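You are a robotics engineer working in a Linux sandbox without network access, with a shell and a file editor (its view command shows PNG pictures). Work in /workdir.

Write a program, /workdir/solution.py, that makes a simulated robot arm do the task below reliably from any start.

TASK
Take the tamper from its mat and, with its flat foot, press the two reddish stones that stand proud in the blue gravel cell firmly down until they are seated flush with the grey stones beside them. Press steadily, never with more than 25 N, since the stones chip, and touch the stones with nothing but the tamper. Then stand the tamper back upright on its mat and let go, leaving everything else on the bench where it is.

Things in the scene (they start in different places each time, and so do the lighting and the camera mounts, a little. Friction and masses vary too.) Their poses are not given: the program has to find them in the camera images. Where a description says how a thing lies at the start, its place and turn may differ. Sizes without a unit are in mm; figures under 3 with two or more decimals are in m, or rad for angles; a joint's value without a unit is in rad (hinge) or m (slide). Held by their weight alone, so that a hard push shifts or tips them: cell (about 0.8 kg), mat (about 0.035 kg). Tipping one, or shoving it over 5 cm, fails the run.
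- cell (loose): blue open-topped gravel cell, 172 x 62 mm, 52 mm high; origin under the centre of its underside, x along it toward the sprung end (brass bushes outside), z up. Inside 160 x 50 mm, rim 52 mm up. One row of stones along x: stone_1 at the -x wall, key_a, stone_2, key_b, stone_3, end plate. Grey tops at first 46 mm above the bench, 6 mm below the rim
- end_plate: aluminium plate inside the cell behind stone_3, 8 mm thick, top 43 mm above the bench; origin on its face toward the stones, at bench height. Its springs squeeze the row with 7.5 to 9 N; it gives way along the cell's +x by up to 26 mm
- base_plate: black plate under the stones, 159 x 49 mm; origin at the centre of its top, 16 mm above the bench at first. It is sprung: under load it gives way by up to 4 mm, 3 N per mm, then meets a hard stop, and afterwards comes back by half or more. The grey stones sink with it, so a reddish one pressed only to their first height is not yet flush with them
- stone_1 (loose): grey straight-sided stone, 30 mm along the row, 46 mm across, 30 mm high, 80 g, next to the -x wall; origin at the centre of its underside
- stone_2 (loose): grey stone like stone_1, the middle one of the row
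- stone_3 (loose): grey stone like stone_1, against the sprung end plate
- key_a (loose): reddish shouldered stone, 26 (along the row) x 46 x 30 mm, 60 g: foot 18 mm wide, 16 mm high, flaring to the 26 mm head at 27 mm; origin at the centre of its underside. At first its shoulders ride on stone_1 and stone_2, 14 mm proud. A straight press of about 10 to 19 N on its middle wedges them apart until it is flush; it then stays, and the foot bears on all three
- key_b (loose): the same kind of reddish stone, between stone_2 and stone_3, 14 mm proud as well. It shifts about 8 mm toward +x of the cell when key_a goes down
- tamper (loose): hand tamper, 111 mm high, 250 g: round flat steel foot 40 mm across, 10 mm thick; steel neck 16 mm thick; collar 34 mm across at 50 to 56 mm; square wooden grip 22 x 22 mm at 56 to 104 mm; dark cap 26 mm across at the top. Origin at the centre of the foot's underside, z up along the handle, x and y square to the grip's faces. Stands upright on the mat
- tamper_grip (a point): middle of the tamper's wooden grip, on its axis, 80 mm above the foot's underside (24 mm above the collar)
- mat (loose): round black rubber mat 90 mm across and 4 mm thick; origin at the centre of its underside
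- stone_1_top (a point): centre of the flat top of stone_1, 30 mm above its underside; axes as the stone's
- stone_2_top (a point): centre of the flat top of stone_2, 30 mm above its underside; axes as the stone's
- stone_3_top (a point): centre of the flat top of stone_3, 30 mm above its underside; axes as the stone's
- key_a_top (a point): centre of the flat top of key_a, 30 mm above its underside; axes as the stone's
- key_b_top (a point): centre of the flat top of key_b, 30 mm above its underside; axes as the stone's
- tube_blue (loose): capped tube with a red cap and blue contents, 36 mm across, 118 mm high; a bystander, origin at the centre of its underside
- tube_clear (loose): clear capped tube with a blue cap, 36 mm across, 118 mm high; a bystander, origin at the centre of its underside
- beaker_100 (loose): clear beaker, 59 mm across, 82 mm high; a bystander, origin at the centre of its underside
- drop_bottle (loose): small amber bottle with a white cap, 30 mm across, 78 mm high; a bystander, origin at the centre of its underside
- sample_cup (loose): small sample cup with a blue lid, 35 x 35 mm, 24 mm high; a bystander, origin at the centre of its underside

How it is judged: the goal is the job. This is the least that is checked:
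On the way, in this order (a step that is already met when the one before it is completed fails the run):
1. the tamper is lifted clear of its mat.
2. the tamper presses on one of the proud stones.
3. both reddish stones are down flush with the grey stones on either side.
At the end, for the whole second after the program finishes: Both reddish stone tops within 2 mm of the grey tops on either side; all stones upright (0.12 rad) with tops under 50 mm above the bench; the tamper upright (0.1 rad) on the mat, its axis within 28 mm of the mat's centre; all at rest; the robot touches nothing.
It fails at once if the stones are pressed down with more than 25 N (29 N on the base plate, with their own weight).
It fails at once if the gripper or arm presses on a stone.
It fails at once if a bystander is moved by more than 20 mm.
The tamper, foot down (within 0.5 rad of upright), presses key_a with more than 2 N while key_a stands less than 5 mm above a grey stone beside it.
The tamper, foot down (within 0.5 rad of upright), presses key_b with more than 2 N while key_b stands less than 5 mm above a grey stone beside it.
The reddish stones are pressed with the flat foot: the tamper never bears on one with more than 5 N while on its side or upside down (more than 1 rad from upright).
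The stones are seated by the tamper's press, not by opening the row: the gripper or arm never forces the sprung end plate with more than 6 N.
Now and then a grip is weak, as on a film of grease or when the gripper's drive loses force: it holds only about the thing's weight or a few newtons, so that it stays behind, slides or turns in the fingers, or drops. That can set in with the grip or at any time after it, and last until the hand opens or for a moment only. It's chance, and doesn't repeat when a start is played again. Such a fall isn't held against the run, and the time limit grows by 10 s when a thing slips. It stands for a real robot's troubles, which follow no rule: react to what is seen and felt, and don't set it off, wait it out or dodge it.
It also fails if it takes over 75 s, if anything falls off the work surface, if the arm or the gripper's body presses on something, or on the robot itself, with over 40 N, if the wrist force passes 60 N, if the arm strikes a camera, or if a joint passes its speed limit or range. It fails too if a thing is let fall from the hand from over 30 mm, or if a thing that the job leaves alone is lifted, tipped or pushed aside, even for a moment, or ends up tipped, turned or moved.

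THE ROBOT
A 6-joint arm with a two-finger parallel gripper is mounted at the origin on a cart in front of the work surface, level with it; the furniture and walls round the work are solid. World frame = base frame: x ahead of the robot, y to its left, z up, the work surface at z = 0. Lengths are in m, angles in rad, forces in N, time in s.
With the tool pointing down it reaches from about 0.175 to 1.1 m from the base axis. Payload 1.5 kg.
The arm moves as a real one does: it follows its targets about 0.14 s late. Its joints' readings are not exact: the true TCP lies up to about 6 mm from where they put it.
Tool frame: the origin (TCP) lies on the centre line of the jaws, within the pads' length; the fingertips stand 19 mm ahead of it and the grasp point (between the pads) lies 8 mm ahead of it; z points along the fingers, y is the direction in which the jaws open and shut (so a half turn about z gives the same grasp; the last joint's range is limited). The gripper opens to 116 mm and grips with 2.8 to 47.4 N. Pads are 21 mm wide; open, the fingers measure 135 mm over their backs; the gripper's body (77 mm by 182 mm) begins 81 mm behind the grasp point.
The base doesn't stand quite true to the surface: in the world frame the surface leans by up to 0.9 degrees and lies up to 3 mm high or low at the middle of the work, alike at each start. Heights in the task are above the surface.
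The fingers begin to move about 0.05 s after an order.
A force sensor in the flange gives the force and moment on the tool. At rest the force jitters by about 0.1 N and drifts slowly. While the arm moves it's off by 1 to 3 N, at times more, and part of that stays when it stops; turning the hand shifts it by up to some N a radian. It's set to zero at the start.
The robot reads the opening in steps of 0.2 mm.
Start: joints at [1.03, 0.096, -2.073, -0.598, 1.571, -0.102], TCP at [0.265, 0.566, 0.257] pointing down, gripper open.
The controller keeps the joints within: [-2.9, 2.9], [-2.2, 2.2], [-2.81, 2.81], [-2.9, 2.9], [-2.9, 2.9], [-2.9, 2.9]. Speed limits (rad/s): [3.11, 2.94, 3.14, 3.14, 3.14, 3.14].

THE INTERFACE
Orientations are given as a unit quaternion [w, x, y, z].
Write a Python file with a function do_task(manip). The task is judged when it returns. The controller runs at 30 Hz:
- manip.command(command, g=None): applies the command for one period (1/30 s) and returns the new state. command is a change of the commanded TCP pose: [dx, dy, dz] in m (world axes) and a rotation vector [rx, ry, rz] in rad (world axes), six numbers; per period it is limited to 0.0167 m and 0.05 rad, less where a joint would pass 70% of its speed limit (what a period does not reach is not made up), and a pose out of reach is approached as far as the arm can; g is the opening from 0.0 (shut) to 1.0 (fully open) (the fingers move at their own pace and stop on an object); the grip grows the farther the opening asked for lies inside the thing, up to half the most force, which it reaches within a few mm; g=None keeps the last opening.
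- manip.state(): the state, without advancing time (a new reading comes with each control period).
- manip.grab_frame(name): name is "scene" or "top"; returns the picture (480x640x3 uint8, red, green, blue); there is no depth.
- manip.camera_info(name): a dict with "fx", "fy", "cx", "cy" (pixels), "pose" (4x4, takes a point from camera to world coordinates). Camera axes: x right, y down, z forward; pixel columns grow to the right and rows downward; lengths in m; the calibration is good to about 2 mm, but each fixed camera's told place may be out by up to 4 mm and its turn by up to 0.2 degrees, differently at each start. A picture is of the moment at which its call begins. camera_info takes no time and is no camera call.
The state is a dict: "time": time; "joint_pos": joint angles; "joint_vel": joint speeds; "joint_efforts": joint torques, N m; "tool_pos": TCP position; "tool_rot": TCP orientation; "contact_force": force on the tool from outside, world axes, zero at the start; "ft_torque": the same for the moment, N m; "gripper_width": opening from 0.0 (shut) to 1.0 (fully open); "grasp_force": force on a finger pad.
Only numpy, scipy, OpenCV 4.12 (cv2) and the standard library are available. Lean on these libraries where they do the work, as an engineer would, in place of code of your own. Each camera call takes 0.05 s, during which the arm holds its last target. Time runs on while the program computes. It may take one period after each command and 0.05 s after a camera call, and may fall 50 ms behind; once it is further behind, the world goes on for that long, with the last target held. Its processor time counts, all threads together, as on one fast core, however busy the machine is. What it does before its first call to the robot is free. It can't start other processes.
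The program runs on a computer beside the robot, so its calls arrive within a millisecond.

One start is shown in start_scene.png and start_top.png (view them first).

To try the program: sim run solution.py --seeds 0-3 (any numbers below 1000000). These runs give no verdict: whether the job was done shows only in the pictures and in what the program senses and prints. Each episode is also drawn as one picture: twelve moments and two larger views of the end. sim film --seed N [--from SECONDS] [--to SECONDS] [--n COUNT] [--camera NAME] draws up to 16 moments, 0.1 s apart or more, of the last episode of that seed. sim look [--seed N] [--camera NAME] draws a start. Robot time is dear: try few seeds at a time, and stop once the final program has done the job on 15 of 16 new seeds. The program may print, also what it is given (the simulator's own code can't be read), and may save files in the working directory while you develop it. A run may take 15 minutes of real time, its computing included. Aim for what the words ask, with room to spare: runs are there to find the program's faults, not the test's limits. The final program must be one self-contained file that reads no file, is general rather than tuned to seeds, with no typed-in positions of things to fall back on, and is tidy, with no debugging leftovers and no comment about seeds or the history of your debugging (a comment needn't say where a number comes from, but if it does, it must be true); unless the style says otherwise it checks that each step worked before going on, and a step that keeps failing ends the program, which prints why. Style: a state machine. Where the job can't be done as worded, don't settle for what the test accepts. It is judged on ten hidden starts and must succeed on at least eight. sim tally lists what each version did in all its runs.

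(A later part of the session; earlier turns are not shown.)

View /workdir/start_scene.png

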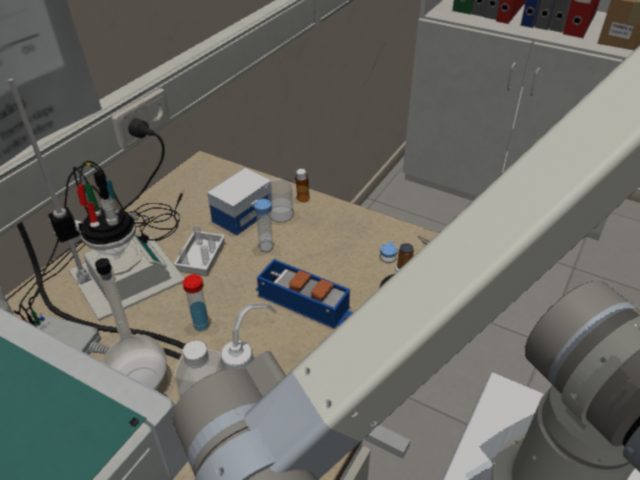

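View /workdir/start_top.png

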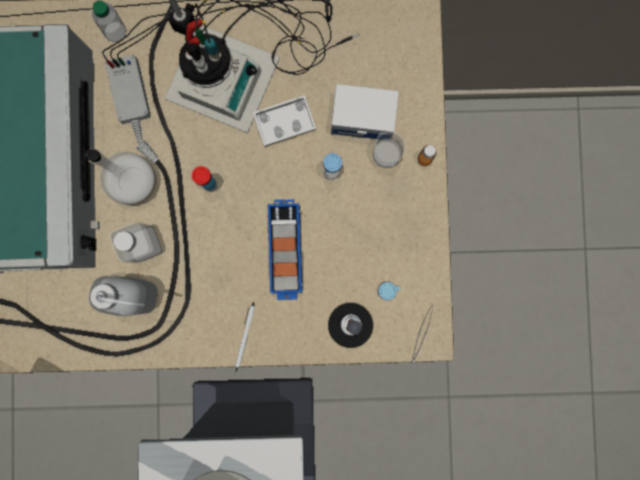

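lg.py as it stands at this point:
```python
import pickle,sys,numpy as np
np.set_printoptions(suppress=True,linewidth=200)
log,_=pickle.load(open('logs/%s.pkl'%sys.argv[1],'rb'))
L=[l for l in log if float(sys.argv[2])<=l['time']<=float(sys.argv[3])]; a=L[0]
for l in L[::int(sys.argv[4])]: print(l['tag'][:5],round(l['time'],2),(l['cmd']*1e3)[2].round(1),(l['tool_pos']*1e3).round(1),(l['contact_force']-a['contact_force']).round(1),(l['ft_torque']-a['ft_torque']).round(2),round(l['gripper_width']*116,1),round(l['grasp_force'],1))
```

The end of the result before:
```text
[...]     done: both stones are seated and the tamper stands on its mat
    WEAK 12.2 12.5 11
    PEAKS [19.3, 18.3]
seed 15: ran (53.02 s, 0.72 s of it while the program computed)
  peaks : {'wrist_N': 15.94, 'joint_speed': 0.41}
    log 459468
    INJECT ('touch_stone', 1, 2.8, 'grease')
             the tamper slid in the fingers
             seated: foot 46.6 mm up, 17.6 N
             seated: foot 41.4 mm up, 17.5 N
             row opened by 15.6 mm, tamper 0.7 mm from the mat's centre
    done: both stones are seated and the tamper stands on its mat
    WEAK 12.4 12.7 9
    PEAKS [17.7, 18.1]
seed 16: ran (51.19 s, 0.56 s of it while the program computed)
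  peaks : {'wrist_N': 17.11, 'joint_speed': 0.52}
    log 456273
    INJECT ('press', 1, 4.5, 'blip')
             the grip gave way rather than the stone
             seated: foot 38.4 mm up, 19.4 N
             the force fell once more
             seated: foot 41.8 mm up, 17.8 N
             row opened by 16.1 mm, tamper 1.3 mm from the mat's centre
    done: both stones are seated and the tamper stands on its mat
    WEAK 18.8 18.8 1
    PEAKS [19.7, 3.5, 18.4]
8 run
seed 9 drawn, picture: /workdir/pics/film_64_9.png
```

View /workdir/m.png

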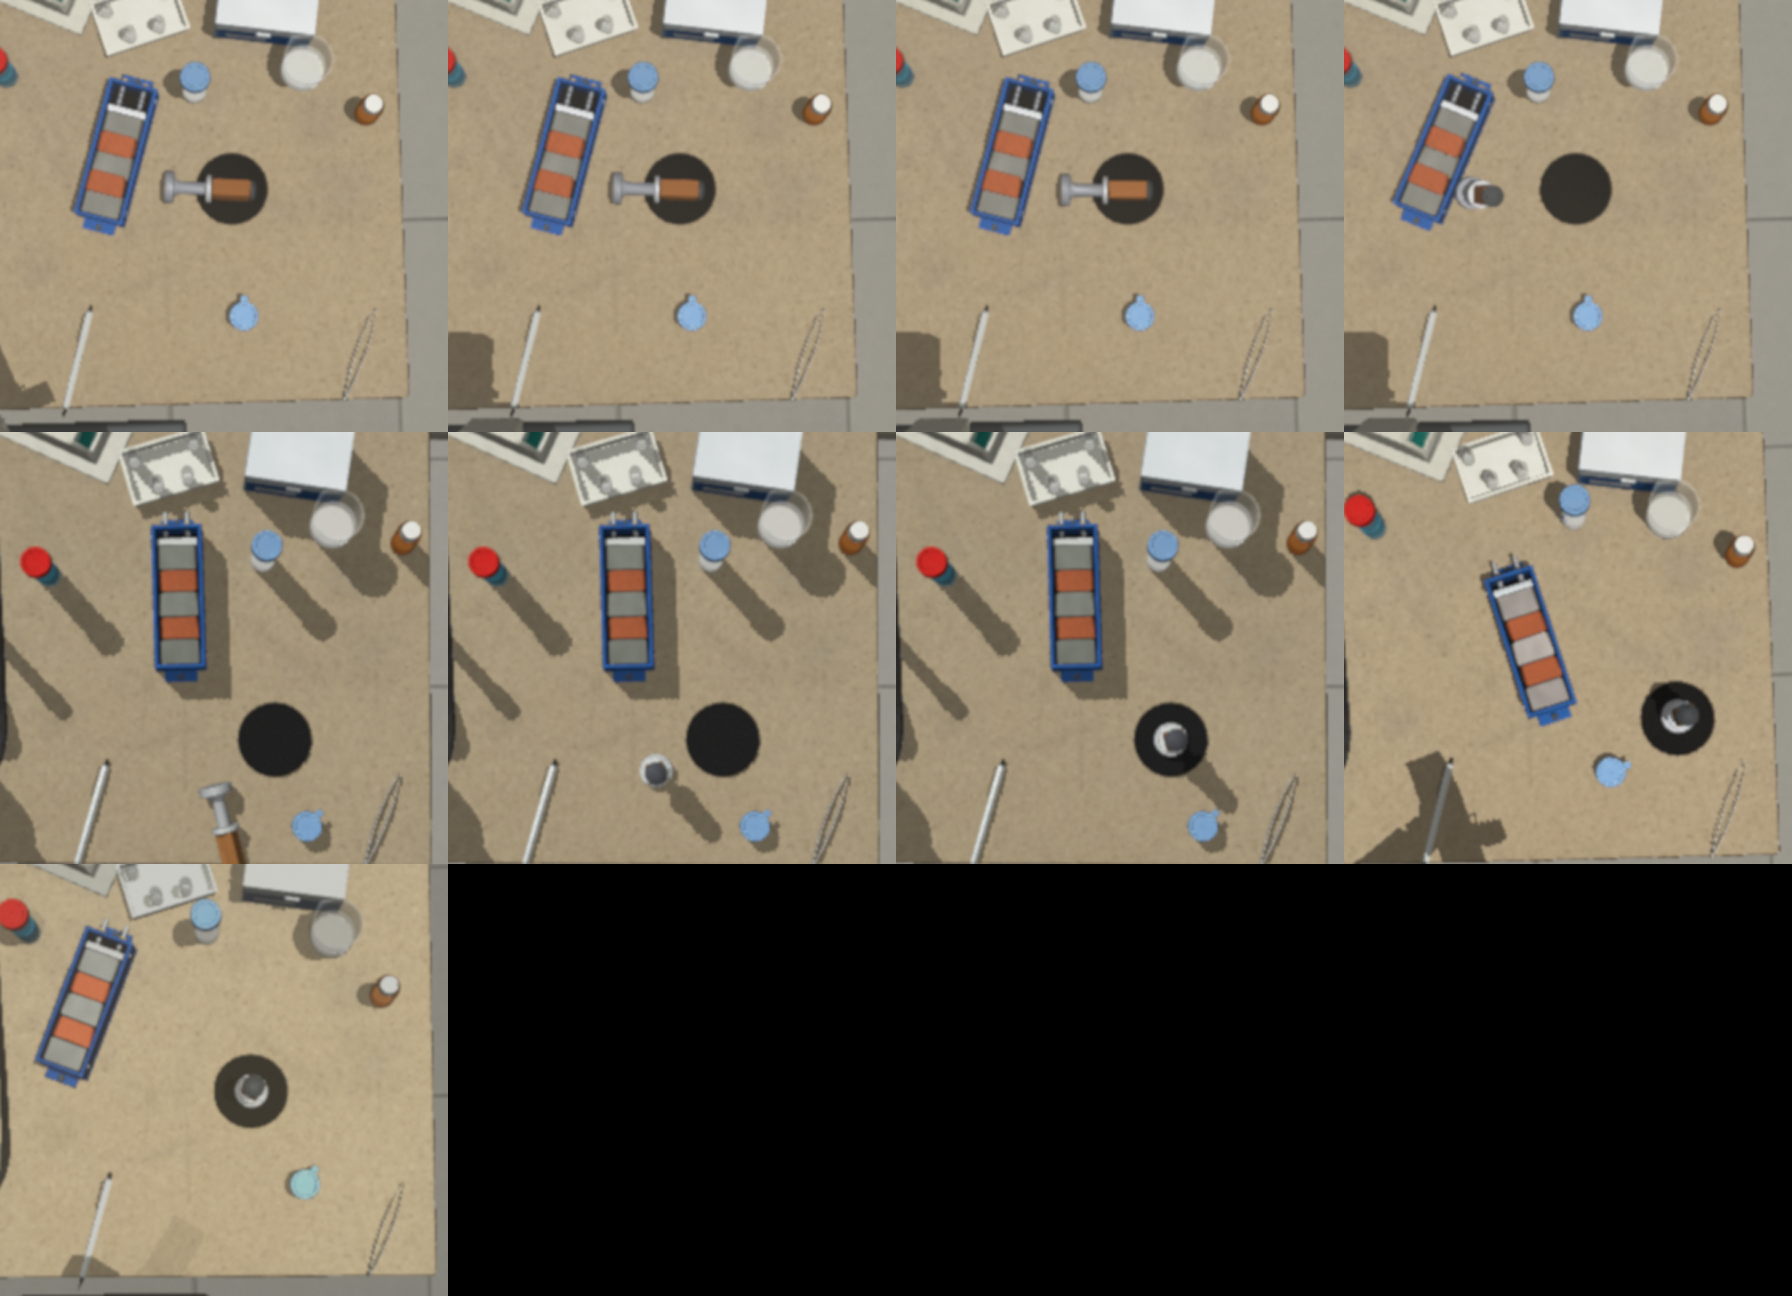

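```bash
cd /workdir; grep -A44 "^seed 10: " r.txt | grep -E "swing|straddle"; grep -A34 "^seed 12: " r.txt| grep " s  "; T=$(grep -A44 "^seed 10: " r.txt | grep swing | head -1 | awk '{print $1}'); python3 lg.py 469831 $T $(python3 -c "print($T+4)") 3; python3 lg.py 463010 17 39 15; python3 lg.py 456273 34 40 3
```

```text
     13.1 s  straddle [246.6 -42.4 330.7] w 54.0 gf 0.0
     19.6 s  swing_up [ 553.1 -255.3   30.1] w 46.0 gf 0.0
     27.5 s  straddle [242.6 -61.2 330.7] w 54.0 gf 0.0
     33.9 s  swing_up [ 553.  -255.7   30.1] w 46.0 gf 0.0
     41.7 s  straddle [242.7 -61.4 331.2] w 54.0 gf 0.0
     47.7 s  swing_up [ 552.6 -255.9   30.1] w 46.0 gf 0.0
      0.0 s  survey [264.8 565.7 256.7] w 115.9 gf 0.0
      0.0 s  approach [264.8 565.7 256.7] w 115.9 gf 0.0
      6.3 s  grasp [ 548.5 -316.8   99.7] w 54.0 gf 0.0
      9.0 s  lift [ 551.8 -316.7   94. ] w 22.2 gf 23.4
      9.8 s  touch_stone [ 550.8 -315.9  104.1] w 22.2 gf 23.3
     14.8 s  press [574.5 -39.  147.9] w 22.2 gf 23.3
     17.9 s  seat [573.7 -38.8 141.3] w 22.7 gf 0.1
     18.2 s  press [571.2 -38.4 137.7] w 23.1 gf 1.6
     30.8 s  seat [574.5 -39.5 122.5] w 23.1 gf 0.2
     34.9 s  withdraw [574.9 -39.5 119.8] w 23.1 gf 8.6
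     38.8 s  regrip [571.8 -39.  120.3] w 23.1 gf 4.3
     39.4 s  grasp [569.7 -38.6 123.4] w 40.0 gf 0.0
     41.1 s  lift [571.4 -38.9 133.1] w 21.9 gf 23.7
     41.9 s  touch_stone [571.5 -38.8 144.8] w 21.9 gf 23.7
     45.0 s  press [626.7 -53.1 147. ] w 21.9 gf 23.7
     53.8 s  seat [628.1 -53.4 133.6] w 21.9 gf 23.7
     56.4 s  withdraw [627.3 -53.3 131. ] w 21.9 gf 23.7
     58.0 s  put_back [622.6 -52.9 169.4] w 21.9 gf 23.7
     63.2 s  release [ 556.6 -317.2   95.1] w 21.9 gf 23.8
     64.0 s  stand_clear [ 553.7 -315.   139.3] w 54.0 gf 0.0
     66.6 s  inspect [ 218.7 -123.6  332.8] w 54.0 gf 0.0
strad 19.62 27.4 [ 553.1 -255.3   30.1] [0. 0. 0.] [0. 0. 0.] 46.0 0.0
swing 19.72 27.4 [ 553.1 -255.3   30.2] [0.4 0.  0.2] [ 0.01 -0.02 -0.  ] 45.6 0.0
swing 19.82 27.4 [ 553.2 -255.3   30.2] [-0.  -0.2  0.4] [-0.01 -0.03 -0.01] 43.3 0.0
swing 19.92 27.4 [ 553.1 -255.3   30.1] [-0.  -0.2  0.4] [-0.   -0.04 -0.01] 40.3 0.0
swing 20.02 27.4 [ 552.8 -255.2   29.3] [-0.  -0.3  0.2] [-0.01 -0.02 -0.  ] 37.4 0.0
swing 20.12 27.4 [ 552.6 -255.    28.6] [0.2 0.3 0.2] [-0.01 -0.02 -0.  ] 34.4 0.0
swing 20.22 27.4 [ 552.7 -255.1   28.4] [ 0.3 -0.1  0.5] [-0.01 -0.03  0.  ] 31.5 0.0
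swing 20.32 27.4 [ 552.7 -255.1   28.3] [0.4 0.1 0.5] [-0.02 -0.02  0.01] 28.4 0.0
swing 20.42 27.4 [ 552.8 -255.1   28.3] [-0.1 -0.1  0.4] [-0.04  0.06  0.02] 25.5 5.6
swing 20.52 27.4 [ 552.7 -255.1   28.2] [ 0.1 -0.4  0.9] [-0.1   0.05  0.  ] 24.8 23.3
swing 20.62 27.4 [ 552.7 -255.1   28.2] [-0.2 -0.3  0.7] [-0.11  0.04  0.01] 24.8 23.3
swing 20.72 27.4 [ 552.7 -255.1   28.2] [-0.  -0.3  0.8] [-0.11  0.05  0.01] 24.8 23.3
swing 20.82 27.4 [ 552.7 -255.1   28.2] [-0.2 -0.2  0.9] [-0.1   0.05  0.01] 24.8 23.3
swing 20.92 27.4 [ 552.7 -255.1   28.2] [-0.3 -0.4  0.6] [-0.11  0.04  0.01] 24.8 23.3
swing 21.02 27.4 [ 552.7 -255.1   28.2] [-0.1 -0.2  0.8] [-0.1   0.04  0.01] 24.8 23.3
swing 21.12 27.4 [ 552.8 -255.1   28.3] [-0.3  0.2 -0.1] [0.01 0.1  0.03] 24.8 20.3
swing 21.22 27.4 [ 552.8 -255.1   28.3] [-0.1  0.3  0. ] [0.   0.07 0.02] 25.0 16.9
swing 21.32 27.4 [ 552.8 -255.1   28.3] [-0.   0.3  0.2] [0.01 0.06 0.02] 25.0 12.6
swing 21.42 27.4 [ 552.8 -255.1   28.3] [-0.3  0.3  0.3] [0.02 0.03 0.01] 25.1 10.0
swing 21.52 28.0 [ 552.8 -255.1   28.3] [-0.   0.3  0.1] [0.03 0.01 0.02] 25.1 8.4
swing 21.62 30.4 [ 552.8 -255.1   28.3] [0.1 0.4 0.3] [0.01 0.   0.02] 25.3 7.3
swing 21.72 34.3 [ 552.9 -255.2   28.5] [ 0.1  0.8 -1.7] [0.07 0.08 0.04] 25.3 6.3
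swing 21.82 39.6 [ 553.1 -255.3   31.6] [-0.2  0.  -0.7] [ 0.01  0.07 -0.01] 25.1 0.2
swing 21.92 45.9 [ 554.2 -255.2   38.2] [ 0.2 -0.6  0.2] [-0.01  0.    0.  ] 25.0 0.1
swing 22.02 53.1 [ 555.2 -253.4   45.8] [ 0.6 -0.4 -0.5] [-0.   -0.03 -0.  ] 24.6 0.0
swing 22.12 60.9 [ 554.6 -249.8   52.7] [ 0.5 -0.6  0.4] [ 0.   -0.01  0.  ] 24.3 0.0
swing 22.22 68.8 [ 554.1 -245.4   59.8] [ 0.  -0.1 -0. ] [-0.   -0.02  0.  ] 23.8 0.0
swing 22.32 76.6 [ 554.1 -240.4   67.4] [ 0.4 -0.1  0.7] [-0.   -0.02 -0.  ] 23.3 0.0
swing 22.42 83.9 [ 554.4 -234.5   75.2] [ 0.5 -0.2  0.2] [ 0.   -0.01  0.01] 22.6 0.0
swing 22.52 90.6 [ 554.8 -227.6   82.6] [ 0.7 -0.7 -0.1] [-0.01 -0.02 -0.  ] 21.7 0.0
swing 22.62 96.3 [ 555.2 -219.7   89.4] [-0.5  0.2  0.3] [-0.   -0.02 -0.01] 20.9 0.0
swing 22.72 100.9 [ 555.7 -211.1   95.3] [ 0.3 -0.1  0.3] [ 0.   -0.01 -0.01] 19.8 0.0
swing 22.82 104.4 [ 556.2 -201.9  100.2] [0.3 0.3 0.2] [-0.   -0.01 -0.  ] 18.8 0.0
swing 22.92 106.7 [ 556.8 -192.6  104. ] [ 0.2 -0.2  0.3] [-0.01 -0.02 -0.  ] 17.6 0.0
swing 23.02 108.0 [ 557.3 -183.2  106.7] [0.5 0.1 0.5] [-0.  0.  0.] 16.4 0.0
swing 23.12 108.5 [ 557.8 -174.3  108.3] [ 0.2 -0.7  0.6] [ 0.   -0.03  0.  ] 15.0 0.0
swing 23.22 108.4 [ 558.3 -166.   109. ] [ 0.  -0.4  0.4] [ 0.   -0.02 -0.01] 13.5 0.0
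swing 23.32 107.8 [ 558.5 -158.6  108.9] [ 0.2 -0.4  1.2] [-0.   -0.03 -0.02] 12.0 0.0
swing 23.42 107.2 [ 558.5 -152.3  108.1] [0.2 0.1 0.8] [ 0.01 -0.04 -0.  ] 10.3 0.0
swing 23.52 106.6 [ 558.3 -147.2  107.1] [0.1 0.3 0.8] [ 0.   -0.03 -0.01] 8.5 0.0
press 17.01 138.5 [574.2 -38.9 143.5] [0. 0. 0.] [0. 0. 0.] 22.2 23.3
press 17.51 137.4 [574.3 -38.9 142.6] [0.2 0.2 0.6] [ 0.02 -0.15  0.01] 22.2 23.3
seat@ 18.01 136.5 [571.7 -38.5 138.8] [  1.9  -0.2 -11.2] [-0.06 -0.55  0.  ] 22.9 1.1
press 18.51 134.4 [570.8 -38.3 135.9] [  2.5  -0.  -10.9] [-0.05 -0.68  0.  ] 23.1 1.6
press 19.01 131.7 [571.2 -38.4 132.6] [  1.8  -0.2 -12.5] [-0.08 -0.39  0.  ] 23.1 0.1
press 19.51 130.2 [571.9 -39.  132. ] [ 2.1  1.  -9.2] [ 0.1  -0.58  0.01] 23.1 1.9
press 20.01 128.8 [572.7 -39.1 131.5] [ 0.2  1.1 -1.9] [ 0.1  -0.13  0.  ] 23.1 5.9
press 20.51 128.2 [573.  -39.2 130.9] [-0.4  0.4  0.6] [-0.05  0.09 -0.01] 23.1 7.2
press 21.01 127.7 [573.1 -39.2 130.6] [-0.8  0.4  0.1] [-0.08  0.16 -0.01] 23.1 7.1
press 21.51 127.2 [573.2 -39.3 130.1] [-0.6  0.3 -0.1] [-0.1   0.12 -0.01] 23.1 7.1
press 22.01 126.7 [573.3 -39.3 129.8] [-0.6  0.  -0.3] [-0.11  0.12 -0.01] 23.1 7.0
press 22.51 126.2 [573.5 -39.3 129.4] [-1.   0.3  0.4] [-0.1   0.15 -0.02] 23.1 7.3
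press 23.01 125.7 [573.6 -39.3 129. ] [-0.9 -0.1  0.2] [-0.09  0.15 -0.01] 23.1 7.1
press 23.51 125.3 [573.7 -39.3 128.6] [-1.1 -0.   0.6] [-0.09  0.18 -0.01] 23.1 7.5
press 24.01 124.8 [573.8 -39.4 128.2] [-0.5 -0.2 -0.2] [-0.1   0.11 -0.  ] 23.1 7.1
press 24.51 124.3 [573.9 -39.4 127.8] [-0.3 -0.1 -0.3] [-0.09  0.08 -0.  ] 23.1 7.0
press 25.01 123.8 [574.  -39.4 127.4] [-0.4  0.2 -0.2] [-0.09  0.1  -0.01] 23.1 7.1
press 25.51 123.4 [574.1 -39.4 127.1] [-0.8  0.1  0.7] [-0.1   0.12 -0.01] 23.1 7.3
press 26.01 122.9 [574.2 -39.4 126.6] [-0.6  0.2  0.5] [-0.09 -0.03 -0.02] 23.1 7.1
press 26.51 122.5 [574.3 -39.5 126.3] [-0.7  0.1  0.3] [-0.09  0.12 -0.  ] 23.1 7.3
press 27.01 122.0 [574.3 -39.5 125.9] [ 0.1 -0.2  1.3] [-0.12 -0.09 -0.  ] 23.1 7.4
press 27.51 121.6 [574.4 -39.5 125.5] [ 0.  -0.   1.2] [-0.14 -0.09 -0.02] 23.1 7.5
press 28.01 121.1 [574.5 -39.5 125.1] [ 0.4 -0.1  0.3] [-0.16 -0.18  0.  ] 23.1 7.1
press 28.51 120.7 [574.6 -39.5 124.7] [ 0.5 -0.2  1. ] [-0.16 -0.25  0.  ] 23.1 7.2
press 29.01 120.2 [574.7 -39.5 124.4] [ 0.3 -0.1  1.7] [-0.16 -0.12 -0.01] 23.1 7.6
press 29.51 119.8 [574.8 -39.6 124.1] [-0.  -0.2  1.7] [-0.15 -0.13 -0.01] 23.1 7.6
press 30.01 119.3 [574.9 -39.6 123.7] [ 0.5 -0.2  1.9] [-0.15 -0.25  0.  ] 23.1 7.6
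press 30.51 118.9 [575.1 -39.6 123.3] [ 0.3 -0.1  1.2] [-0.15 -0.17  0.  ] 23.1 7.5
seat@ 31.01 118.6 [573.4 -39.3 121.3] [ 4.8 -0.4 -4. ] [-0.21 -1.39 -0.  ] 23.1 4.8
seat@ 31.51 118.0 [573.4 -39.3 121.2] [ 5.  -0.5 -4. ] [-0.21 -1.39  0.01] 23.1 4.8
seat@ 32.01 117.4 [574.  -39.4 120.9] [ 5.8 -0.9 -1.8] [-0.24 -1.54  0.02] 23.1 5.6
seat@ 32.51 117.0 [574.2 -39.4 120.7] [ 5.9 -0.7 -1. ] [-0.21 -1.6   0.  ] 23.1 6.1
seat@ 33.01 116.6 [574.4 -39.5 120.5] [ 6.3 -0.7 -0.5] [-0.21 -1.71 -0.01] 23.1 6.5
seat@ 33.51 116.3 [574.7 -39.5 120.4] [ 6.7 -0.9  0.8] [-0.21 -1.72 -0.  ] 23.1 7.0
seat@ 34.01 115.9 [574.8 -39.5 120.3] [ 6.5 -0.7  1.5] [-0.2  -1.55 -0.02] 23.1 7.8
seat@ 34.51 115.6 [574.8 -39.5 120. ] [ 6.2 -0.6  2.6] [-0.2  -1.58 -0.01] 23.1 8.2
withd 35.01 116.1 [574.9 -39.5 119.8] [ 5.5 -0.7  2.7] [-0.19 -1.35 -0.  ] 23.1 8.6
withd 35.51 136.5 [569.2 -38.5 125.7] [  2.   -0.4 -14.5] [-0.1 -0.5 -0. ] 23.1 0.8
withd 36.01 156.9 [570.8 -38.8 153.7] [  0.3  -0.2 -13.8] [-0.08 -0.28  0.01] 23.1 0.2
withd 36.51 156.4 [571.2 -38.9 158.2] [  0.6  -0.2 -13.9] [-0.11 -0.29 -0.  ] 23.1 0.2
withd 37.01 135.1 [574.6 -39.5 143.9] [ -0.   -0.1 -12.1] [-0.09 -0.18 -0.  ] 23.1 0.4
withd 37.51 131.6 [571.7 -39.  134.8] [  0.3  -0.5 -11.9] [-0.08 -0.1   0.02] 23.1 0.5
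withd 38.01 125.2 [571.4 -38.9 127.6] [  0.5  -0.3 -12.7] [-0.08 -0.16 -0.  ] 23.1 0.4
withd 38.51 119.2 [571.4 -38.9 121.6] [ -0.1  -0.3 -11.9] [-0.09 -0.14  0.01] 23.1 0.5
press 34.02 128.2 [542.9 -43.3 134.6] [0. 0. 0.] [0. 0. 0.] 21.9 23.7
press 34.12 128.0 [543.  -43.3 134.3] [ 0.1 -0.2  0.3] [ 0.   -0.03  0.01] 21.9 23.7
press 34.22 127.7 [543.  -43.3 134.1] [ 0.4  0.2 -0. ] [ 0.01 -0.08  0.01] 21.9 23.7
press 34.32 127.4 [543.1 -43.3 133.9] [0.2 0.3 0.5] [ 0.02 -0.02  0.01] 21.9 23.7
press 34.42 127.1 [543.1 -43.3 133.6] [0.5 0.2 0.6] [ 0.01 -0.06  0.01] 21.9 23.7
press 34.52 126.9 [543.2 -43.3 133.4] [0.5 0.3 0.7] [ 0.02 -0.07  0.01] 21.9 23.7
press 34.62 126.6 [543.2 -43.3 133.2] [0.4 0.2 0.6] [ 0.01 -0.1   0.  ] 21.9 23.7
press 34.72 126.4 [543.3 -43.3 132.9] [ 0.9 -0.   0.5] [ 0.   -0.17  0.01] 21.9 23.7
press 34.82 126.1 [543.3 -43.3 132.7] [0.9 0.1 0.4] [ 0.01 -0.22  0.  ] 21.9 23.7
press 34.92 125.8 [543.4 -43.3 132.5] [0.9 0.5 0.7] [-0.   -0.18 -0.01] 21.9 23.7
press 35.02 125.6 [543.5 -43.4 132.3] [1.1 0.2 0.7] [ 0.01 -0.16  0.01] 21.9 23.7
press 35.12 125.3 [543.5 -43.4 132.1] [ 0.9 -0.1  1.2] [ 0.01 -0.18 -0.  ] 21.9 23.7
press 35.22 125.1 [543.6 -43.4 131.9] [1.  0.2 1.1] [-0.01 -0.21  0.01] 21.9 23.7
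press 35.32 124.8 [543.7 -43.4 131.7] [0.9 0.1 1.2] [ 0.01 -0.23  0.01] 21.9 23.7
press 35.42 124.6 [543.7 -43.4 131.5] [0.8 0.  0.9] [ 0.   -0.24  0.  ] 21.9 23.7
press 35.52 124.3 [543.8 -43.4 131.3] [1.2 0.1 0.8] [-0.   -0.28 -0.01] 21.9 23.7
press 35.62 124.1 [543.8 -43.4 131.1] [0.8 0.  1.3] [ 0.   -0.25  0.01] 21.9 23.7
press 35.72 123.9 [543.9 -43.4 130.9] [1.  0.1 1. ] [ 0.   -0.29 -0.  ] 21.9 23.7
press 35.82 123.6 [543.9 -43.5 130.6] [1.2 0.2 0.7] [-0.   -0.33  0.  ] 21.9 23.7
press 35.92 123.4 [544.  -43.5 130.5] [1.3 0.1 0.7] [-0.   -0.33  0.01] 21.9 23.7
press 36.02 123.2 [544.1 -43.5 130.3] [ 1.5 -0.1  1.1] [-0.01 -0.35  0.01] 21.9 23.7
press 36.12 122.9 [544.1 -43.5 130.1] [ 0.7 -0.   1.7] [ 0.01 -0.2   0.  ] 21.9 23.7
press 36.22 122.7 [544.2 -43.5 129.8] [0.9 0.3 1.8] [ 0.   -0.22 -0.  ] 21.9 23.7
press 36.32 122.5 [544.2 -43.5 129.6] [1.2 0.1 1.5] [ 0.   -0.25  0.01] 21.9 23.7
press 36.42 122.3 [544.3 -43.5 129.4] [1.2 0.2 1. ] [ 0.   -0.33  0.01] 21.9 23.7
press 36.52 122.2 [544.3 -43.5 129.3] [1.2 0.1 1.7] [-0.   -0.29 -0.01] 21.9 23.7
press 36.62 122.1 [544.4 -43.5 129.2] [0.9 0.3 1.4] [ 0.02 -0.26  0.01] 21.9 23.7
press 36.72 122.0 [544.4 -43.5 129.1] [1.1 0.4 1.2] [ 0.   -0.29  0.  ] 21.9 23.7
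press 36.82 121.9 [544.4 -43.5 129. ] [ 1.9  0.1 -2.1] [-0.01 -0.49  0.01] 21.9 23.7
seat@ 36.92 121.9 [544.2 -43.5 128.6] [ 4.2 -0.  -3.7] [-0.05 -1.27 -0.  ] 21.9 23.8
seat@ 37.02 121.9 [544.2 -43.5 128.5] [ 3.8  0.  -2.1] [-0.03 -1.13  0.01] 21.9 23.8
seat@ 37.12 121.9 [544.2 -43.5 128.5] [ 4.   0.  -2.2] [-0.04 -1.13 -0.01] 21.9 23.7
seat@ 37.22 121.8 [544.2 -43.5 128.5] [ 3.7  0.4 -2.2] [-0.04 -1.14  0.01] 21.9 23.7
seat@ 37.32 121.7 [544.2 -43.5 128.5] [ 4.1 -0.  -2.2] [-0.04 -1.13  0.01] 21.9 23.7
seat@ 37.42 121.5 [544.2 -43.5 128.5] [ 4.   0.2 -1.9] [-0.04 -1.14 -0.  ] 21.9 23.7
seat@ 37.52 121.4 [544.2 -43.5 128.5] [ 3.6  0.2 -2.6] [-0.05 -1.04  0.01] 21.9 23.7
seat@ 37.62 121.3 [543.8 -43.4 127.7] [ 3.4 -0.2 -7.2] [-0.17 -0.87 -0.01] 21.9 23.7
seat@ 37.72 121.3 [543.1 -43.3 126.9] [ 4.4 -1.  -4.9] [-0.26 -1.07 -0.01] 21.9 23.7
seat@ 37.82 121.3 [543.1 -43.3 126.9] [ 4.5 -1.  -5.3] [-0.28 -1.08 -0.01] 21.9 23.7
seat@ 37.92 121.2 [543.1 -43.3 126.9] [ 4.3 -0.9 -5.1] [-0.26 -1.09 -0.01] 21.9 23.7
seat@ 38.02 121.0 [543.1 -43.3 126.9] [ 4.3 -1.1 -5. ] [-0.28 -1.09 -0.01] 21.9 23.7
seat@ 38.12 120.8 [543.1 -43.3 126.9] [ 4.4 -1.  -5. ] [-0.27 -1.09 -0.01] 21.9 23.7
seat@ 38.22 120.6 [543.3 -43.4 126.8] [ 2.7 -0.8 -2. ] [-0.26 -0.66 -0.  ] 21.9 23.7
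seat@ 38.32 120.4 [543.3 -43.4 126.6] [ 2.1 -1.  -0.1] [-0.27 -0.36  0.  ] 21.9 23.7
seat@ 38.42 120.3 [543.4 -43.4 126.5] [ 1.7 -1.1  0.4] [-0.25 -0.27  0.01] 21.9 23.7
seat@ 38.52 120.3 [543.4 -43.4 126.5] [ 1.7 -1.2  0.3] [-0.26 -0.22  0.01] 21.9 23.7
seat@ 38.62 120.2 [543.4 -43.4 126.4] [ 1.6 -1.   1.1] [-0.26 -0.17  0.01] 21.9 23.7
seat@ 38.72 120.1 [543.4 -43.4 126.3] [ 1.2 -0.9  0.9] [-0.26 -0.13  0.01] 21.9 23.7
seat@ 38.82 120.1 [543.4 -43.4 126.3] [ 1.3 -0.9  0.7] [-0.25 -0.11  0.02] 21.9 23.7
seat@ 38.92 120.0 [543.4 -43.4 126.2] [ 1.2 -1.   0.7] [-0.27 -0.06  0.03] 21.9 23.7
seat@ 39.02 119.9 [543.4 -43.4 126.2] [ 1.  -0.8  1.2] [-0.25  0.    0.02] 21.9 23.7
seat@ 39.12 119.9 [543.4 -43.4 126.1] [ 0.6 -1.1  1.6] [-0.25  0.05  0.01] 21.9 23.7
seat@ 39.22 119.8 [543.4 -43.4 126.1] [ 0.2 -0.6  1.8] [-0.23  0.12  0.02] 21.9 23.6
seat@ 39.32 119.7 [543.4 -43.4 126. ] [ 0.4 -0.7  2.1] [-0.24  0.14  0.02] 21.9 23.6
seat@ 39.42 119.6 [543.5 -43.4 126. ] [ 0.4 -0.6  2.4] [-0.22  0.17  0.01] 21.9 23.7
seat@ 39.52 119.6 [543.5 -43.4 125.9] [ 0.2 -0.6  2.2] [-0.22  0.17  0.01] 21.9 23.7
seat@ 39.62 119.5 [543.5 -43.4 125.9] [ 0.1 -0.7  2.4] [-0.22  0.21  0.02] 21.9 23.7
seat@ 39.72 119.4 [543.6 -43.4 125.8] [ 0.1 -0.7  2.9] [-0.16  0.25  0.02] 21.9 23.7
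withd 39.82 119.5 [543.6 -43.4 125.8] [-0.7 -0.6  3.9] [-0.16  0.37  0.02] 21.9 23.7
withd 39.92 120.8 [543.6 -43.4 125.8] [ 0.2 -0.3  3. ] [-0.15  0.21  0.02] 21.9 23.7
```

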